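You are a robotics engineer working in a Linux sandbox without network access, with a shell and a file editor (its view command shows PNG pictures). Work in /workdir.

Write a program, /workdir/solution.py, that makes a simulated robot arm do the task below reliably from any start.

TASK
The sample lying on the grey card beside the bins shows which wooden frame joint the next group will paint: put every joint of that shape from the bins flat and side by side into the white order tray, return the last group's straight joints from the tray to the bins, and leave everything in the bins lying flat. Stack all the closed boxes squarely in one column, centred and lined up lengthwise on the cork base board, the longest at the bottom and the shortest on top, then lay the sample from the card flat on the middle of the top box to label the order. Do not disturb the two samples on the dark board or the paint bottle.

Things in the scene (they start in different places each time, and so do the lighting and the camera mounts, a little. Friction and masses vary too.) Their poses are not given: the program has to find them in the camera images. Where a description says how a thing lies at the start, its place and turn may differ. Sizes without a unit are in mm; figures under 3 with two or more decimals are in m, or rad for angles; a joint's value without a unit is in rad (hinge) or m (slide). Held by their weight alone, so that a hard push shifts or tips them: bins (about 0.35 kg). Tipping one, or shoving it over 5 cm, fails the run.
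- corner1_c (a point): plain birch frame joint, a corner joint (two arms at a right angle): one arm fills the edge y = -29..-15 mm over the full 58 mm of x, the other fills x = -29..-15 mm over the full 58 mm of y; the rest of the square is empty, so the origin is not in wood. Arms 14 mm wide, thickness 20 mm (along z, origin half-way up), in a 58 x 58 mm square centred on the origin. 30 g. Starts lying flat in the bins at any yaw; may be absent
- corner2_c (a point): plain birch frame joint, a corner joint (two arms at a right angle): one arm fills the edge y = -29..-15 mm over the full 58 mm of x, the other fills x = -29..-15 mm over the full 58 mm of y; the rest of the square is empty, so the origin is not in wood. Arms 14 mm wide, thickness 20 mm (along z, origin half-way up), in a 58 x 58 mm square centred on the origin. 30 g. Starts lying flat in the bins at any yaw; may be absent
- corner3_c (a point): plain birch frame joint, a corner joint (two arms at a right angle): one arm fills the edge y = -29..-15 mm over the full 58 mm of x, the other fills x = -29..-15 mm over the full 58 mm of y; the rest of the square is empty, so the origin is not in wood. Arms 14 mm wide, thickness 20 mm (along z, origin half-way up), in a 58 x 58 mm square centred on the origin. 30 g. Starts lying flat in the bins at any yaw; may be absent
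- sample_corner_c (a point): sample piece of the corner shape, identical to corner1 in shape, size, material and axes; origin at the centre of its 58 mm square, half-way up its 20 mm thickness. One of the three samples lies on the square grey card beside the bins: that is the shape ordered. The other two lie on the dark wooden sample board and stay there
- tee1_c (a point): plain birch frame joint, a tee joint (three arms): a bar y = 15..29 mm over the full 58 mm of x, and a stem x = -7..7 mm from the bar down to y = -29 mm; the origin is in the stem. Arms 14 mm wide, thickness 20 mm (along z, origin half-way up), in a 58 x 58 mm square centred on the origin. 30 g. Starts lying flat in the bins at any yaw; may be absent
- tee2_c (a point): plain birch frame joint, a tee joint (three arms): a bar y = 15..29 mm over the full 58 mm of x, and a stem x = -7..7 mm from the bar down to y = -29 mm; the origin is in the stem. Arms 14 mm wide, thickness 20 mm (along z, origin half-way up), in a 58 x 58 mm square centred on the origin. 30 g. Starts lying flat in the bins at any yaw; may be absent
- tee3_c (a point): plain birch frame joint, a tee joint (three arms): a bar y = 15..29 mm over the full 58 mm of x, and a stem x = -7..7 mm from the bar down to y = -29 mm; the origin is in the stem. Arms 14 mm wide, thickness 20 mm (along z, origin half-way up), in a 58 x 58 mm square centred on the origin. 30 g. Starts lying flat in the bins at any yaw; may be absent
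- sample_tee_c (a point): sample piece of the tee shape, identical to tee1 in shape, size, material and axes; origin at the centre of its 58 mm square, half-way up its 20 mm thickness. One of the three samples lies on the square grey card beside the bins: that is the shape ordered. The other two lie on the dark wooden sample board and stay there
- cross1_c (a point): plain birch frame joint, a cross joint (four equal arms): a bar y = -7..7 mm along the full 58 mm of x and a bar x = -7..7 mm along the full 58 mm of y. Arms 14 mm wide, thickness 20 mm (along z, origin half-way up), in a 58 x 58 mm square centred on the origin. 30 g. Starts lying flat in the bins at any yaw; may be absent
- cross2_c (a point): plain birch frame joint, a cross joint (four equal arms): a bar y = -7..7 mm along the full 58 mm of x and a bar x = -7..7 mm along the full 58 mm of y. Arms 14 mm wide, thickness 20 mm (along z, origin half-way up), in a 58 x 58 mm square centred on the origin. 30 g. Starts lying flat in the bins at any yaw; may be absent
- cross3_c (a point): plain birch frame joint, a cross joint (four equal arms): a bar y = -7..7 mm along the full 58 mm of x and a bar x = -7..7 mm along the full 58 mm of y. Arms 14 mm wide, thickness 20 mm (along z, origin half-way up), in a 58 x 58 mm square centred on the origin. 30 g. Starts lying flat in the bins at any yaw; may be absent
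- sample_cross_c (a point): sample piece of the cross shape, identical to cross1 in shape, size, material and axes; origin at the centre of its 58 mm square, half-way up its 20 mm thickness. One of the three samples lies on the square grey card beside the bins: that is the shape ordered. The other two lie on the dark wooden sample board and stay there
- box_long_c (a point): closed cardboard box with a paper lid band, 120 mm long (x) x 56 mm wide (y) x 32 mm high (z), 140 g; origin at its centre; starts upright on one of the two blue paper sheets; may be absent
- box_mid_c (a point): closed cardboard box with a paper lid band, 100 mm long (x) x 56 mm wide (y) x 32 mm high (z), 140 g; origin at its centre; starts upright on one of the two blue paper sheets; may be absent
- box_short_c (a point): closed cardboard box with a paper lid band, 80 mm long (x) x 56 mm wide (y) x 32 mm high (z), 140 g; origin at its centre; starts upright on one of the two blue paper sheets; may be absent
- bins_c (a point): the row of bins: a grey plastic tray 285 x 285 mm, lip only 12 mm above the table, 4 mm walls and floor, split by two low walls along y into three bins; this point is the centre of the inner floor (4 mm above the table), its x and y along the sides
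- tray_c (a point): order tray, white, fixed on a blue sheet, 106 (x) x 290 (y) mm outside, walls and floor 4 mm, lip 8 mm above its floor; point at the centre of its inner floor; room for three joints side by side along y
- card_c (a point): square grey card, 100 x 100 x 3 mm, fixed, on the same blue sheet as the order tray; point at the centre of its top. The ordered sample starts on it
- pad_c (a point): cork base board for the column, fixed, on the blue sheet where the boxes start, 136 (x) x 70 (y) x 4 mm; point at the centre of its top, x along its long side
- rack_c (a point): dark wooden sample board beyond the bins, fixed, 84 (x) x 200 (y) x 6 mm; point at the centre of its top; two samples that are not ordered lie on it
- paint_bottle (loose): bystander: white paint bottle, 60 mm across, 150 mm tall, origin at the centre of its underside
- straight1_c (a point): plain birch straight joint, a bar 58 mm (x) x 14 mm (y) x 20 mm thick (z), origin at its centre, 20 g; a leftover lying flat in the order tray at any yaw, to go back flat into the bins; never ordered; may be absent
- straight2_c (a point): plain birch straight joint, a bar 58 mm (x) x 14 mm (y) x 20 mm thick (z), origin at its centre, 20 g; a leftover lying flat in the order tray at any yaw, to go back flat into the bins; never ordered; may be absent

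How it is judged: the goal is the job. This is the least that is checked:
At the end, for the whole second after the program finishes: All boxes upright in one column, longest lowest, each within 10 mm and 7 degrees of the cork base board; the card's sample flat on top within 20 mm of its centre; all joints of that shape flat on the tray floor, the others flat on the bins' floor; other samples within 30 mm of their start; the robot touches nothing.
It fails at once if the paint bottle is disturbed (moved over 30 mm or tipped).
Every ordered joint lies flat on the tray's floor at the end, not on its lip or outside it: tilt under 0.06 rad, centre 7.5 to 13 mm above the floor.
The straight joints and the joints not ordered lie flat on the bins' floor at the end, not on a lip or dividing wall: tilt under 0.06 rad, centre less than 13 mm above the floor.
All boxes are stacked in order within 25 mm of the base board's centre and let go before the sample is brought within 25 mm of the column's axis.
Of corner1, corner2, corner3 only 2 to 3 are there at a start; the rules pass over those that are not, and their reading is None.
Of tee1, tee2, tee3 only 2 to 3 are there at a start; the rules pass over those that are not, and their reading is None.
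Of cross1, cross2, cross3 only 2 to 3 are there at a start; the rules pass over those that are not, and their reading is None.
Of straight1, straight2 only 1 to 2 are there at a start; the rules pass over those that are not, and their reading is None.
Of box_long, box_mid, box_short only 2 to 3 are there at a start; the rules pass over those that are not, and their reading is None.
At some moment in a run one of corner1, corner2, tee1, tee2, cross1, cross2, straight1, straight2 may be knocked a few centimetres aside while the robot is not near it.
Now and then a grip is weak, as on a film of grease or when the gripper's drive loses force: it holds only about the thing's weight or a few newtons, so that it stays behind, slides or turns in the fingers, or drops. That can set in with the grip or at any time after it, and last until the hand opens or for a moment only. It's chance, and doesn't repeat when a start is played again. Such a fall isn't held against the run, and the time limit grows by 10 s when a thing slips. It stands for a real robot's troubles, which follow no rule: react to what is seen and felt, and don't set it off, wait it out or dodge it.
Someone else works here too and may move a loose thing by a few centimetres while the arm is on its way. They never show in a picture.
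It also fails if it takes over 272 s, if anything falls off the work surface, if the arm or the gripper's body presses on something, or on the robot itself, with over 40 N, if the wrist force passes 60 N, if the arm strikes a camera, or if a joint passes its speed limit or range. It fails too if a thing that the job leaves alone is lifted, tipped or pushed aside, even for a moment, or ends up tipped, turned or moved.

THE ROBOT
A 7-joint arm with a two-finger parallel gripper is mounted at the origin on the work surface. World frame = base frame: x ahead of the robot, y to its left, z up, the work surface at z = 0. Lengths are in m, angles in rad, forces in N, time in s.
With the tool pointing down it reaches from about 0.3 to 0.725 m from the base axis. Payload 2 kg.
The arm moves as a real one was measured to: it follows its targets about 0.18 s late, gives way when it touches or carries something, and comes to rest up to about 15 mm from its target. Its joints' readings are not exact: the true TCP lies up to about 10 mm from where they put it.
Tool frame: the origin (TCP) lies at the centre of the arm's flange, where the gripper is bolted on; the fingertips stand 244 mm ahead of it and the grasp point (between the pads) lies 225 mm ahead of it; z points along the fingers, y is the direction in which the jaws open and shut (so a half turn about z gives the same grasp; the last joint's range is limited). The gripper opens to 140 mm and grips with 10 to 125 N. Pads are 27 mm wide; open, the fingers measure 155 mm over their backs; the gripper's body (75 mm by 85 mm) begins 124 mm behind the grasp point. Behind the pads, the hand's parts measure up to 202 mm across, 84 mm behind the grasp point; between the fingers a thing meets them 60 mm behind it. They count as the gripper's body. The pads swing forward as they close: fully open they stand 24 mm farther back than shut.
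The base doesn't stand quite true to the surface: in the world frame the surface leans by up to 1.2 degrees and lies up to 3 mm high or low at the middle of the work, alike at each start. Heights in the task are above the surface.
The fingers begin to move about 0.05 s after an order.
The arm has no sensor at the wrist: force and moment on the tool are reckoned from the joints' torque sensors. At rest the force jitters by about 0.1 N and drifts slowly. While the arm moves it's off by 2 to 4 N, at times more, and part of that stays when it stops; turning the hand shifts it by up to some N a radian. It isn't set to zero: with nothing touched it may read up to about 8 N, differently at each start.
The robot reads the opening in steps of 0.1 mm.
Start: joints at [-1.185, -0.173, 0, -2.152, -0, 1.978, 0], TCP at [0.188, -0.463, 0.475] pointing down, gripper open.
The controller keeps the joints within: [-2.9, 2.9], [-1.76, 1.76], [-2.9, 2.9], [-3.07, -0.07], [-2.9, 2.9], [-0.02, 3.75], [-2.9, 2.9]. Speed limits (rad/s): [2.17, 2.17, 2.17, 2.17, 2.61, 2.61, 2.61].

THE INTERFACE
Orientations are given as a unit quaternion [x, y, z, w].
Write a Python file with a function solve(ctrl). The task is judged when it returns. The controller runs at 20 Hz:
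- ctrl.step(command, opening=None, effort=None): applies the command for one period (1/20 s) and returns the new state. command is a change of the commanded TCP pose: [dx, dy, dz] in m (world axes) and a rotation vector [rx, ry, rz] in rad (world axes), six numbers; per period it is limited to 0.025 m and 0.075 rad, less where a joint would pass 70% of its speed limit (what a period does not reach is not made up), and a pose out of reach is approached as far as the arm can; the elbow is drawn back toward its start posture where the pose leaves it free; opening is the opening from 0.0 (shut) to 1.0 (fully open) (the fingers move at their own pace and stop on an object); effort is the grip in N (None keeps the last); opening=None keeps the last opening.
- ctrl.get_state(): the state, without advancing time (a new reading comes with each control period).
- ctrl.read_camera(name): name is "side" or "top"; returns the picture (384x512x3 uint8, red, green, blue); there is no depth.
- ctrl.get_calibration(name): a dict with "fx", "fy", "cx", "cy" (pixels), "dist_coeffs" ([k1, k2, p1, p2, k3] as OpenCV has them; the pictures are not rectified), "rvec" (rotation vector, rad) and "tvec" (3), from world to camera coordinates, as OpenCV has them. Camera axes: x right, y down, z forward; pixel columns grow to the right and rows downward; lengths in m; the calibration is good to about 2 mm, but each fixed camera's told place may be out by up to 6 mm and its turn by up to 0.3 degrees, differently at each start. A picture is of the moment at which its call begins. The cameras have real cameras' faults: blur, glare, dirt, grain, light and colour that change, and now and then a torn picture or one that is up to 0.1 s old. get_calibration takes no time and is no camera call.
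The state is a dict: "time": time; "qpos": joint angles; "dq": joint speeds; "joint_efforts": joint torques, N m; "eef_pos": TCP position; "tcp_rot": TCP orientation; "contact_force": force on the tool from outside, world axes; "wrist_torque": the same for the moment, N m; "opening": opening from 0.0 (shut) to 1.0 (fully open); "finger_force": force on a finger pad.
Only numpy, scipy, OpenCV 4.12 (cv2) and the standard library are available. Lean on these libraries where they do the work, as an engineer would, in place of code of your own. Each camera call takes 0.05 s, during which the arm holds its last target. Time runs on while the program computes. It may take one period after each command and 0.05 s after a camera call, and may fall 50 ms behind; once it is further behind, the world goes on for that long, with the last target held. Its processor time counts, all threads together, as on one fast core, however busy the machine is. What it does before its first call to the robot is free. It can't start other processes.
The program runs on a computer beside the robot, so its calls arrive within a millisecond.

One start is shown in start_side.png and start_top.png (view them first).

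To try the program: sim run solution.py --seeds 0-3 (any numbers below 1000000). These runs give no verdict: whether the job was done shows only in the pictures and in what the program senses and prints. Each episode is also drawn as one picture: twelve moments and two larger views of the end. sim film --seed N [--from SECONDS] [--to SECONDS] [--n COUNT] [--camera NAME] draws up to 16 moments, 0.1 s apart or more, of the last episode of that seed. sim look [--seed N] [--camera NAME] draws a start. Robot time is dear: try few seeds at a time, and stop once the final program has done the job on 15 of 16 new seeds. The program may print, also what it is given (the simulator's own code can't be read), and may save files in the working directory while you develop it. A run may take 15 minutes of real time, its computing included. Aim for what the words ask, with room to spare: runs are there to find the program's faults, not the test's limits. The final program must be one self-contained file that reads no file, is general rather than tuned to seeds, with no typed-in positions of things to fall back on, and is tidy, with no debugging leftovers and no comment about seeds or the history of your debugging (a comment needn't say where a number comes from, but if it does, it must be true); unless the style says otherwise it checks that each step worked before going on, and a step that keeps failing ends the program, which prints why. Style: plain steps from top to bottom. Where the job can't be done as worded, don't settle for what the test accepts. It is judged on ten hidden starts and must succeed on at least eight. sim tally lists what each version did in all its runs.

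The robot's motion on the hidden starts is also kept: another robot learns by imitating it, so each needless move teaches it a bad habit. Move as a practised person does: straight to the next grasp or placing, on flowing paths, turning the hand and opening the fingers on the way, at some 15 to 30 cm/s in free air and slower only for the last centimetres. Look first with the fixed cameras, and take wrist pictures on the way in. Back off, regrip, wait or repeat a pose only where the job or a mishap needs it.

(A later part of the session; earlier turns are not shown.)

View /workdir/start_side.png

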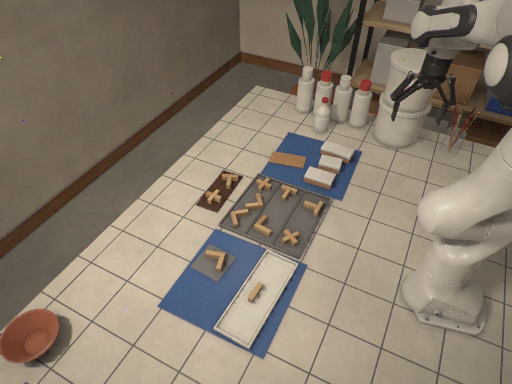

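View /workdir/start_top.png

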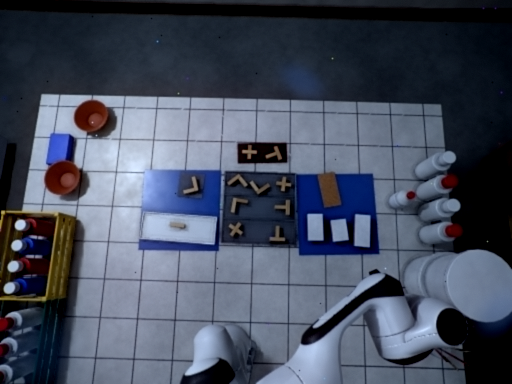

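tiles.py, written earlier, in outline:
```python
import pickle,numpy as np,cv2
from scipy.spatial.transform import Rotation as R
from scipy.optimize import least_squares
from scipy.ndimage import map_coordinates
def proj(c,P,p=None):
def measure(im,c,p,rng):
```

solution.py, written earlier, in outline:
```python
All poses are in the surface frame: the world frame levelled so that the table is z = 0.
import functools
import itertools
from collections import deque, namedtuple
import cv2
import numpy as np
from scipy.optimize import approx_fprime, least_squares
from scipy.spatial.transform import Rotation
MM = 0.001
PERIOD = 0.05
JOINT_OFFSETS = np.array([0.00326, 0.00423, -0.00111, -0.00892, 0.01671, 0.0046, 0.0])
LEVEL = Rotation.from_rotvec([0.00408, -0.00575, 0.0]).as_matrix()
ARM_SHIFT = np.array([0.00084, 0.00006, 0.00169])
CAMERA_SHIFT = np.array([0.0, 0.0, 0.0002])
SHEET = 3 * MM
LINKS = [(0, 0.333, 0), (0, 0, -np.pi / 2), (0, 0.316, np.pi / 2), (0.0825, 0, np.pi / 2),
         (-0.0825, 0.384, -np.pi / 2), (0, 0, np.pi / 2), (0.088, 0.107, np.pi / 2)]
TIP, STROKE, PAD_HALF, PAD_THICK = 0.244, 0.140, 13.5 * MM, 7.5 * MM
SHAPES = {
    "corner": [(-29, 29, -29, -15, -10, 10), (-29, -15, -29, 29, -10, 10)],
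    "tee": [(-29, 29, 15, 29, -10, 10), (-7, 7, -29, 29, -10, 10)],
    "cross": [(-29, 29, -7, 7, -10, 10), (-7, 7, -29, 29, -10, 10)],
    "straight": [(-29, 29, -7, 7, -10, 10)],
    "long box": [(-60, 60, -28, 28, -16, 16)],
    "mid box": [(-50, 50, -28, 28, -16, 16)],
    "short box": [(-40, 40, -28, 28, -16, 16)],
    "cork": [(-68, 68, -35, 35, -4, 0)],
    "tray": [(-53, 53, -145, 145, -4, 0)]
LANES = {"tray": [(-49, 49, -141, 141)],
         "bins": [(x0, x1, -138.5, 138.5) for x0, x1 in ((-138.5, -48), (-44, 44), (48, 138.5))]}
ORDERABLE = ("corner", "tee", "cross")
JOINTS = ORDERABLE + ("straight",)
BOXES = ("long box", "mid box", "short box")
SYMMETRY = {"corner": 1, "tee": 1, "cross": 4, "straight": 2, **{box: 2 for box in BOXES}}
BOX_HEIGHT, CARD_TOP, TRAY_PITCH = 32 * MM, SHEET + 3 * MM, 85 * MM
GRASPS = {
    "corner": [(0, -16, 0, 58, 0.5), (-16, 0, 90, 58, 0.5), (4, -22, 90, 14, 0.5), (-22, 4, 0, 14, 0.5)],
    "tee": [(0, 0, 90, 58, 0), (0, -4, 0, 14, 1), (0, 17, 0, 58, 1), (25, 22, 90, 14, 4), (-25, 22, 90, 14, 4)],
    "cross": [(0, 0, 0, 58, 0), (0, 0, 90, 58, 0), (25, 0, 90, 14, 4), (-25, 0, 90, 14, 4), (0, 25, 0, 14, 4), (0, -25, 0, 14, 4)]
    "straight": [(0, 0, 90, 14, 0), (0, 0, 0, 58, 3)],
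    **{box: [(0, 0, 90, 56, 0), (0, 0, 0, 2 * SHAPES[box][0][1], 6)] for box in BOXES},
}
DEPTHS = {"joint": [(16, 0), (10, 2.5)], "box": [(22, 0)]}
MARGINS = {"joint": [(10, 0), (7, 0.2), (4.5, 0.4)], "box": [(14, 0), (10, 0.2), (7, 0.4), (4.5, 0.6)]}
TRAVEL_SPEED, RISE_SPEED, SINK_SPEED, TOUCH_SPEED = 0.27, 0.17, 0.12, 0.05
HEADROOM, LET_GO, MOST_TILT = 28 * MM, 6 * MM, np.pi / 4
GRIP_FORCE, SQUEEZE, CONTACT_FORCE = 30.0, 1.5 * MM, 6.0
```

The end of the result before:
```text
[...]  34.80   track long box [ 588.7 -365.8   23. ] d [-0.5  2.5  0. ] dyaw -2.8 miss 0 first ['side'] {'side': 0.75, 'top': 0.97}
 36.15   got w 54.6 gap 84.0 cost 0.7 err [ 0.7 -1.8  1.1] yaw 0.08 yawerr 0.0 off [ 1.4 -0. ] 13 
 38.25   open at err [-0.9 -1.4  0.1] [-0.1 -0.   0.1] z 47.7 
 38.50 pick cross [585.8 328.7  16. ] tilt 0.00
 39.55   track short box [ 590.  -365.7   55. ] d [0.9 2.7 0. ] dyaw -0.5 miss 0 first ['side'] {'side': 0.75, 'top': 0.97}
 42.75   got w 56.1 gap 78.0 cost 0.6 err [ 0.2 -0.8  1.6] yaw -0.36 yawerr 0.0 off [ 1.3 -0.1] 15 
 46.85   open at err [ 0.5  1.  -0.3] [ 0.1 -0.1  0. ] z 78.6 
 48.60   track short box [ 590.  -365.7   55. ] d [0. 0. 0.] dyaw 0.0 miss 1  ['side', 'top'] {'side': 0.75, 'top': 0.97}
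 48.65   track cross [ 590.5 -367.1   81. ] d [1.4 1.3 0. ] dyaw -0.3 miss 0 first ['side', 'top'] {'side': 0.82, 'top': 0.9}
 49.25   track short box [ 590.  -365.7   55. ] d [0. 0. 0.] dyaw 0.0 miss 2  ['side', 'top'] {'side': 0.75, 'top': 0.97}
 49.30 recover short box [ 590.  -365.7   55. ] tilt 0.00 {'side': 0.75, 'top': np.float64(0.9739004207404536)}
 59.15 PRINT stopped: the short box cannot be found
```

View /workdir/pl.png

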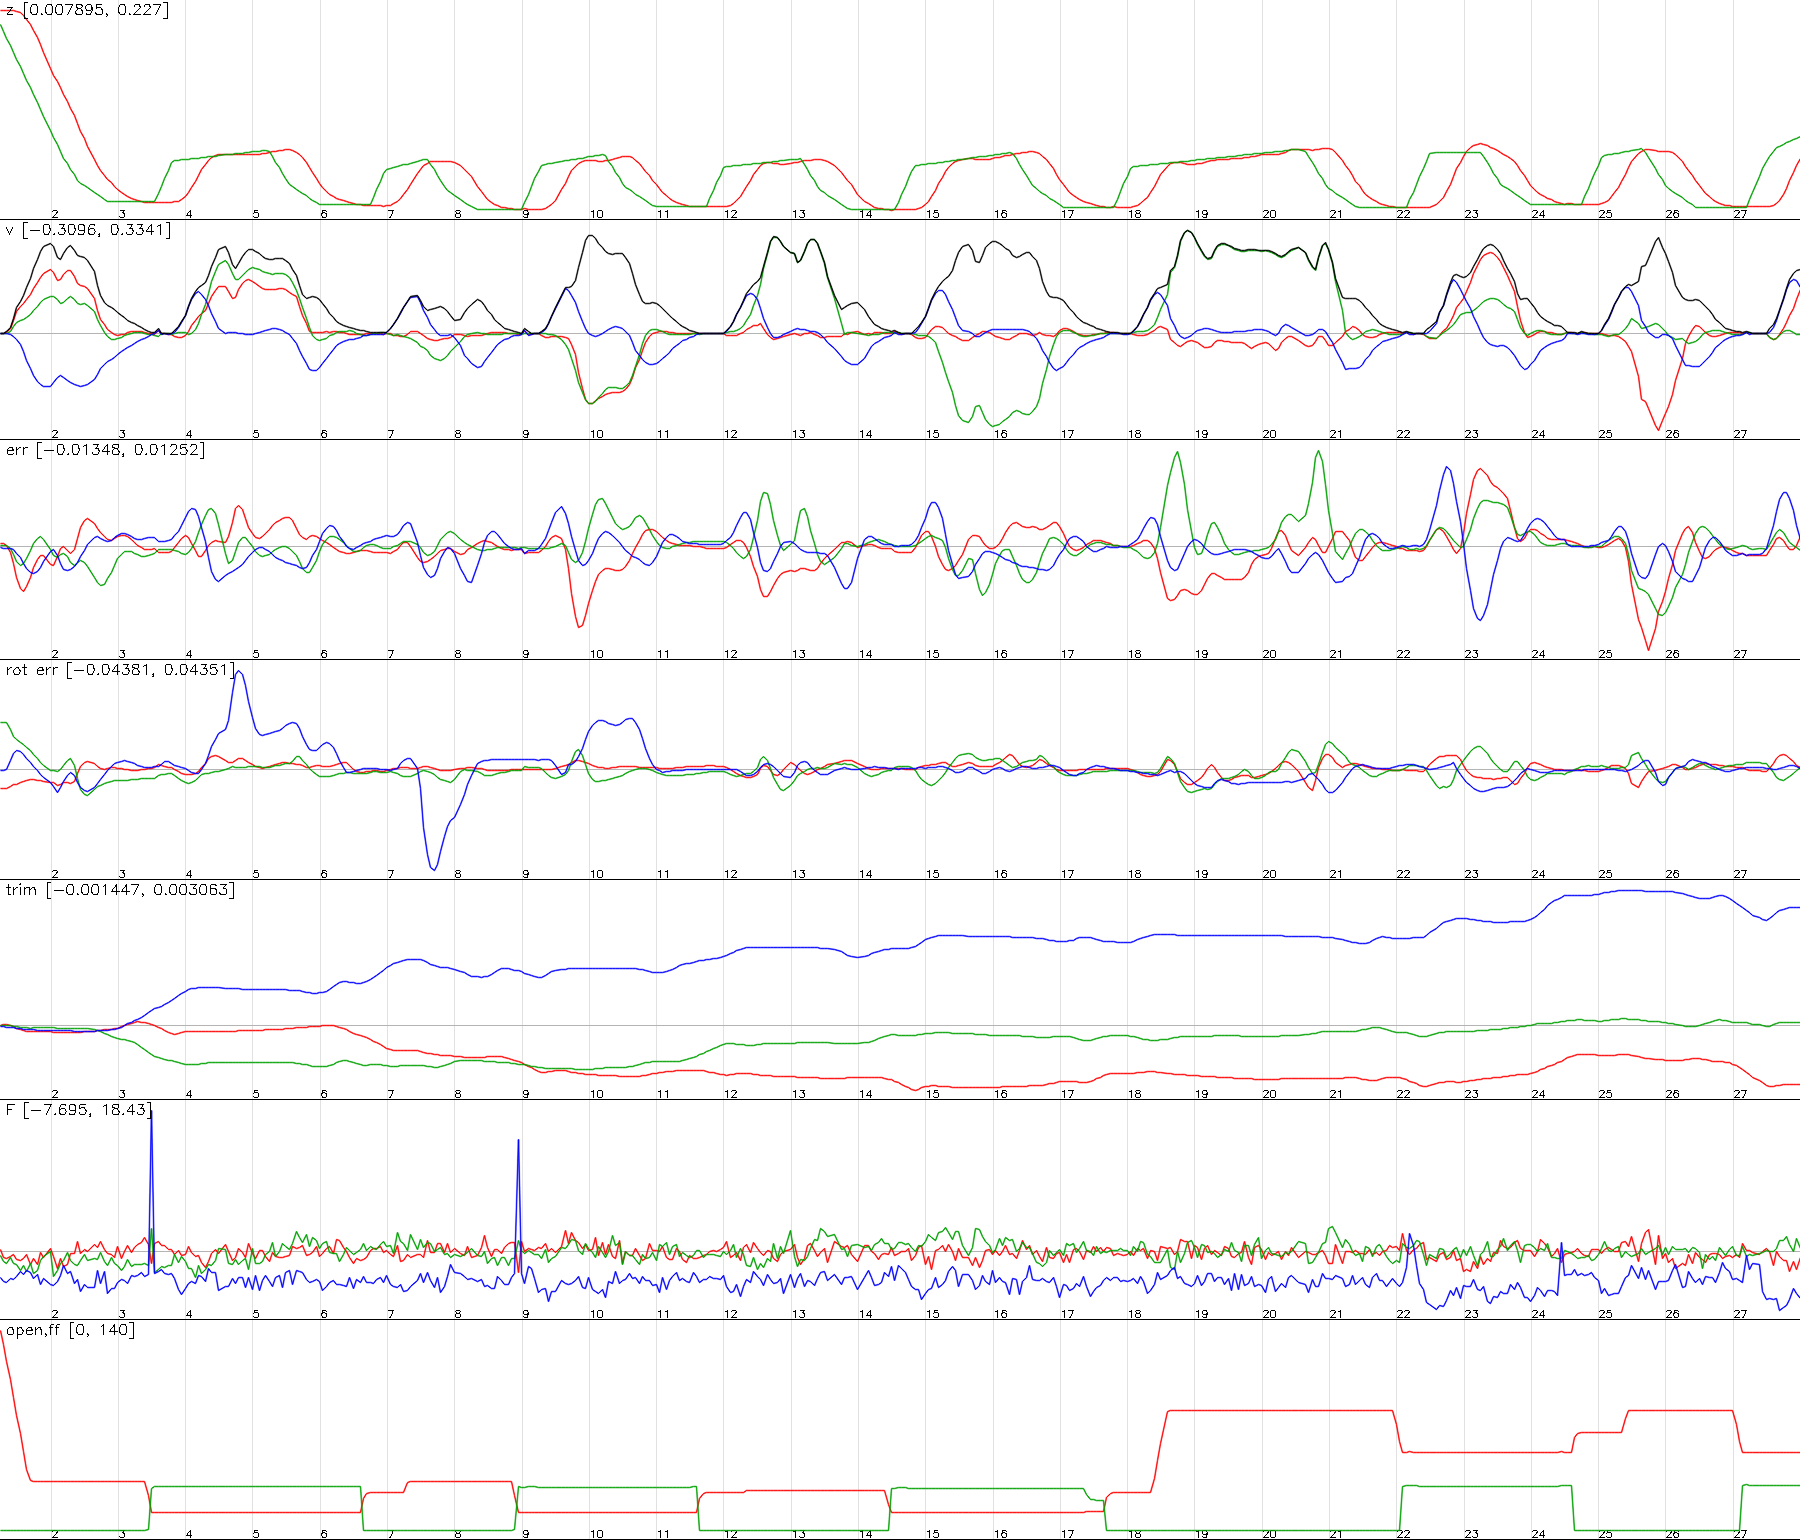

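```bash
cd /workdir; cat > rp.py <<'E'
import pickle,numpy as np,cv2,sys
import solution as S
from solution import *
np.set_printoptions(precision=2,suppress=True,linewidth=200)
def load(k):
    D=pickle.load(open(f'r/{k}.pkl','rb'));D['cam']={}
    for n in D['cal']: c=D['cam'][n]=Camera(n,D['cal'][n]);c.set_pose(*D['cams'][n])
    D['T']=[Thing(k,p,r,b) for k,p,r,b in D['things']];return D
def view(D,i,held=False):
    n,st,im,th=D['pics'][i];c=D['cam'][n];fr=link_frames(st['qpos'])
    off=min(D['log'],key=lambda l:abs(l[0]['time']-st['time']))[6];fr[:,:3,3]+=off
    return View(c,im,arm_shadow(c,fr,st['opening']*.14,bool(th and any(t[3] for t in th))))
def at(D,t,n='side'): return min((i for i,p in enumerate(D['pics']) if p[0]==n),key=lambda i:abs(D['pics'][i][1]['time']-t))
def crop(D,i,P,r=30,z=7,things=None,feat=False):
    v=view(D,i);c=v.camera;u=np.round(c.project(np.array(P))).astype(int);o=u-r
    src=v.rgb*(.75+.25*v.free[...,None]) if not feat else np.dstack([128+400*v.warmth]*3)
    im=cv2.resize(cv2.getRectSubPix(np.uint8(np.clip(src*(1 if feat else 1.25),0,255)),(2*r+1,)*2,(float(u[0]),float(u[1]))),None,fx=z,fy=z,interpolation=cv2.INTER_CUBIC)
    th=D['pics'][i][3]
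    for t in (things if things is not None else [Thing(*a[:3]) for a in th or [] if not a[3]]):
        q=(c.project(t.corners())-o+.5)*z-.5;ax=np.abs(t.rot[2]).argmax()
        for b in q: cv2.polylines(im,[np.round(b[FACES[ax][int(t.rot[2,ax]>0)]]).astype(np.int32)],True,(0,255,0))
    cv2.putText(im,'%s %.2f'%(c.name,D['pics'][i][1]['time']),(3,14),0,.5,(255,0,0));return im
def sheet(ims,fn='o.png',n=4):
    ims=list(ims)
    while len(ims)%n: ims.append(ims[0]*0)
    cv2.imwrite(fn,np.vstack([np.hstack(ims[i:i+n]) for i in range(0,len(ims),n)])[...,::-1])
E
cat > a3.py <<'E'
from rp import *
A=load('s2');B=load('s3');o=[]
for t in(3,8.1,8.5,14): o.append(crop(A,at(A,t),[.61,-.067,.02] if t>4 else [.393,-.351,.02]))
for t in(25.6,30.5): o+=[crop(A,at(A,t),[.53,.395,.03],r=42,z=5),crop(A,at(A,t),[.53,.395,.03],r=42,z=5,feat=1,things=[])]
for t in(23.3,28.9,39.5,48.6): o+=[crop(B,at(B,t),[.59 if t>25 else .43,-.365 if t>25 else -.45,.03]),crop(B,at(B,t),[.59 if t>25 else .43,-.365 if t>25 else -.45,.03],feat=1,things=[])]
sheet([cv2.resize(i,(427,427)) for i in o])
E
python3 a3.py
```

View /workdir/o.png

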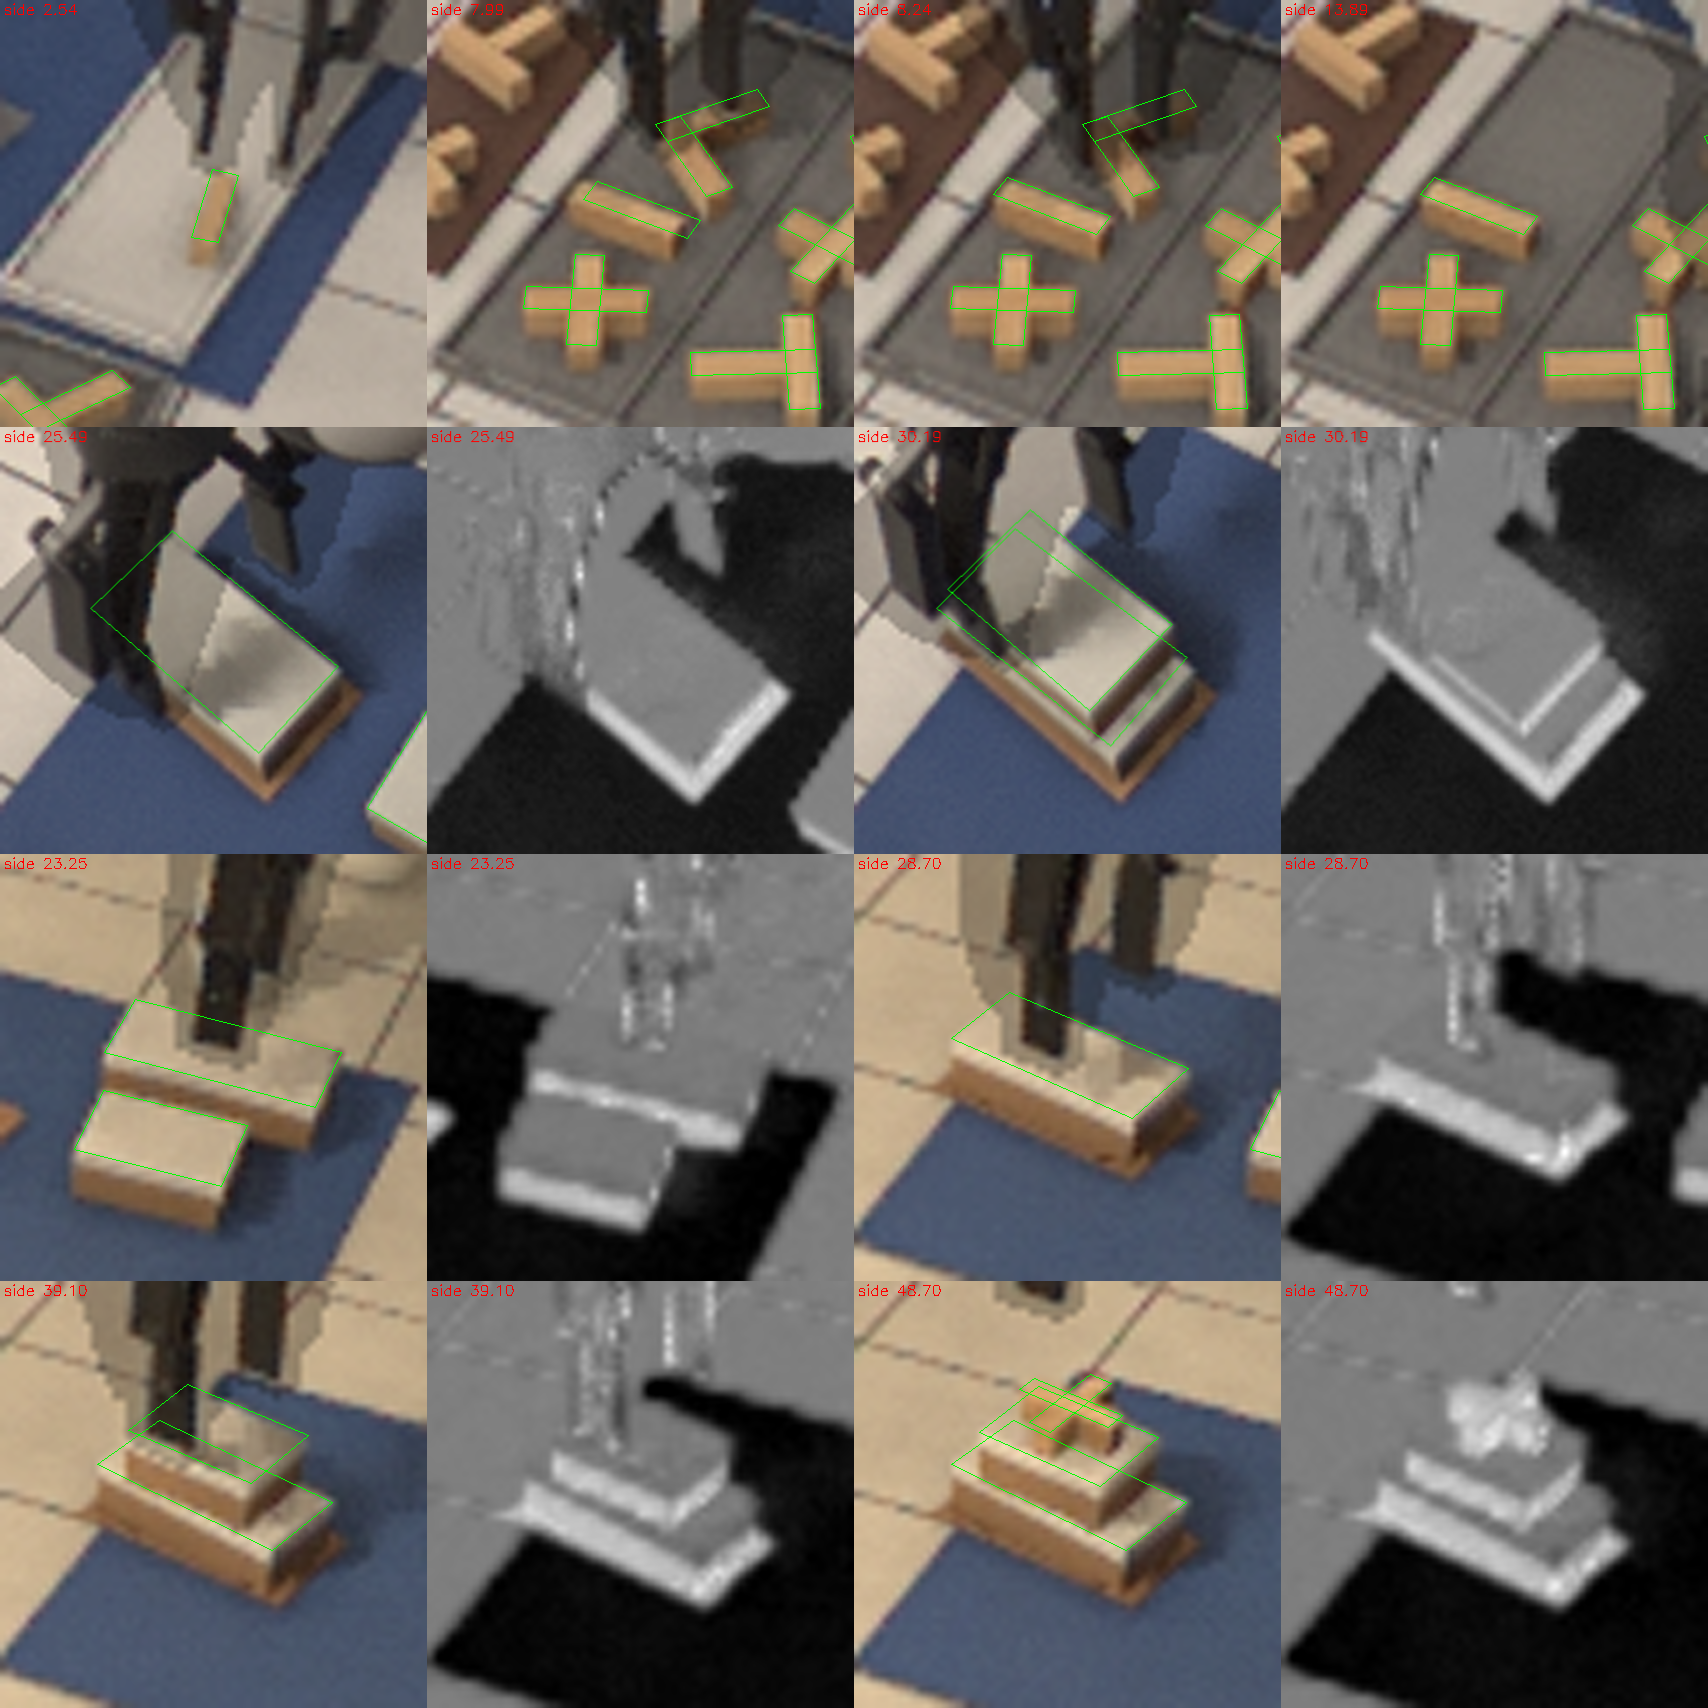

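```bash
cd /workdir; export OPENBLAS_NUM_THREADS=1; cat > a4.py <<'E'
from rp import *
import tiles
for k in sys.argv[1:]:
    D=load(k);bg=np.median([p[2] for p in D['pics'][:6] if p[0]=='side'],0);c=tiles.register(bg,D['cal']['side']);cam=D['cam']['side']
    print(k)
    for s in D['sight']:
        p=np.array([s[1]+.5,s[2],.05]);gt=(cam.locate(tiles.proj(c,[p])[0],.05)-p)[:2]*1e3
        print('  ',p[:2],'seen',np.array(s[3:5])*1e3,'truth',gt,'diff',np.array(s[3:5])*1e3-gt,'v %.2f'%((s[5]-.001)/.012))
E
python3 a4.py 82751 s2 s3
```

```text
82751
   [ 0.3087 -0.4258] seen [-1.8569  1.829 ] truth [-2.3762  3.3178] diff [ 0.5193 -1.4887] v 0.30
   [ 0.4409 -0.392 ] seen [-1.782   0.6074] truth [-2.7053  3.1608] diff [ 0.9233 -2.5534] v 0.25
   [ 0.5516 -0.1072] seen [0.2387 2.4162] truth [-2.6861  2.1809] diff [2.9248 0.2352] v 0.18
   [ 0.5547 -0.1147] seen [-3.2658  2.0441] truth [-2.7036  2.203 ] diff [-0.5621 -0.1589] v 0.03
   [ 0.4868 -0.0769] seen [-2.0893  1.9735] truth [-2.4765  2.1188] diff [ 0.3872 -0.1453] v 0.20
   [ 0.5063 -0.0357] seen [-1.3959  1.5753] truth [-2.4806  1.9851] diff [ 1.0847 -0.4098] v 0.24
   [0.546 0.067] seen [-3.1252 -4.4306] truth [-2.4648  1.6632] diff [-0.6604 -6.0939] v 0.14
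   [0.4376 0.0673] seen [-1.9161  1.3415] truth [-2.1882  1.724 ] diff [ 0.2721 -0.3824] v 0.28
   [0.4407 0.2187] seen [-0.9769  1.7368] truth [-2.0281  1.314 ] diff [1.0513 0.4229] v 0.12
   [0.5858 0.3084] seen [-1.0913  1.2   ] truth [-2.277   0.9862] diff [1.1857 0.2138] v 0.33
   [ 0.6038 -0.2145] seen [-2.8046  2.9101] truth [-2.9617  2.5018] diff [0.1572 0.4083] v 0.28
   [ 0.5949 -0.373 ] seen [-1.6146  3.8876] truth [-3.1292  3.0452] diff [1.5147 0.8424] v 0.18
   [0.6012 0.279 ] seen [-3.2537  0.9617] truth [-2.3512  1.0509] diff [-0.9025 -0.0892] v 0.02
s2
   [ 0.265  -0.4218] seen [ 4.9063 -0.0728] truth [4.7092 0.5864] diff [ 0.1972 -0.6593] v 0.29
   [ 0.3786 -0.3539] seen [ 4.6198 -0.1708] truth [4.789  0.6754] diff [-0.1692 -0.8462] v 0.20
   [ 0.4224 -0.1533] seen [4.9174 0.3806] truth [4.6122 0.8822] diff [ 0.3052 -0.5017] v 0.26
   [0.4197 0.0091] seen [3.9656 0.2249] truth [4.4056 1.0679] diff [-0.44   -0.8431] v 0.12
   [0.4185 0.0176] seen [ 2.9815 -0.3092] truth [4.3928 1.0777] diff [-1.4113 -1.3869] v 0.10
   [0.36   0.1584] seen [3.8809 2.2893] truth [4.1051 1.2151] diff [-0.2242  1.0742] v 0.28
   [0.3416 0.3106] seen [5.2285 1.0496] truth [3.8751 1.4182] diff [ 1.3535 -0.3686] v 0.12
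   [ 0.5435 -0.1853] seen [5.8898 1.2516] truth [4.8815 0.9163] diff [1.0083 0.3353] v 0.27
   [ 0.5453 -0.3534] seen [6.3985 1.2743] truth [5.0817 0.7425] diff [1.3168 0.5317] v 0.18
   [0.5119 0.3987] seen [2.5269 0.5929] truth [4.1248 1.7449] diff [-1.5979 -1.1521] v 0.06
   [0.5121 0.3985] seen [2.9715 0.7597] truth [4.1256 1.7448] diff [-1.1541 -0.9852] v 0.00
s3
   [ 0.2263 -0.4055] seen [ -5.8991 -25.9848] truth [ 0.0715 -0.5945] diff [ -5.9706 -25.3904] v 0.26
   [ 0.3322 -0.1835] seen [ 0.867  -0.6376] truth [ 0.4217 -0.1732] diff [ 0.4454 -0.4645] v 0.26
   [ 0.3918 -0.0496] seen [0.3835 0.9592] truth [0.6174 0.0748] diff [-0.234   0.8844] v 0.13
   [0.3947 0.4261] seen [ 2.1933 -1.2562] truth [0.8528 1.0795] diff [ 1.3405 -2.3357] v 0.13
   [0.4053 0.3569] seen [ 1.2709 -0.5309] truth [0.8389 0.9442] diff [ 0.432  -1.4752] v 0.12
   [0.4139 0.2847] seen [1.1079 1.2228] truth [0.8214 0.7958] diff [0.2865 0.4269] v 0.08
   [0.4491 0.1213] seen [ 1.5063 -0.0659] truth [0.8195 0.4014] diff [ 0.6868 -0.4673] v 0.04
   [0.4229 0.1167] seen [ 1.8752 -0.3481] truth [0.7618 0.4268] diff [ 1.1134 -0.7749] v 0.06
   [ 0.4224 -0.3051] seen [ 2.1494 -0.8111] truth [ 0.5673 -0.6774] diff [ 1.5822 -0.1337] v 0.27
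   [ 0.4247 -0.456 ] seen [1.8226 0.2687] truth [ 0.5038 -1.1485] diff [1.3188 1.4172] v 0.12
   [ 0.4298 -0.4564] seen [  4.7459 -34.503 ] truth [ 0.5168 -1.1605] diff [  4.2292 -33.3425] v 0.03
   [ 0.4876 -0.3797] seen [ 3.1371 -0.5022] truth [ 0.7011 -1.0309] diff [2.436  0.5287] v 0.29
   [ 0.4772 -0.3802] seen [12.2761 -1.5241] truth [ 0.6733 -1.0119] diff [11.6028 -0.5122] v 0.28
   [0.5858 0.1456] seen [0.4451 0.2823] truth [1.1432 0.2735] diff [-0.6981  0.0088] v 0.27
   [0.5802 0.3136] seen [0.1465 0.6492] truth [1.1846 0.6623] diff [-1.0381 -0.0131] v 0.18
   [ 0.5892 -0.3675] seen [ 1.2278 -1.5533] truth [ 0.9864 -1.1895] diff [ 0.2413 -0.3638] v 0.05
   [ 0.5885 -0.3676] seen [0.1034 0.5296] truth [ 0.9845 -1.1882] diff [-0.8811  1.7178] v 0.00
```

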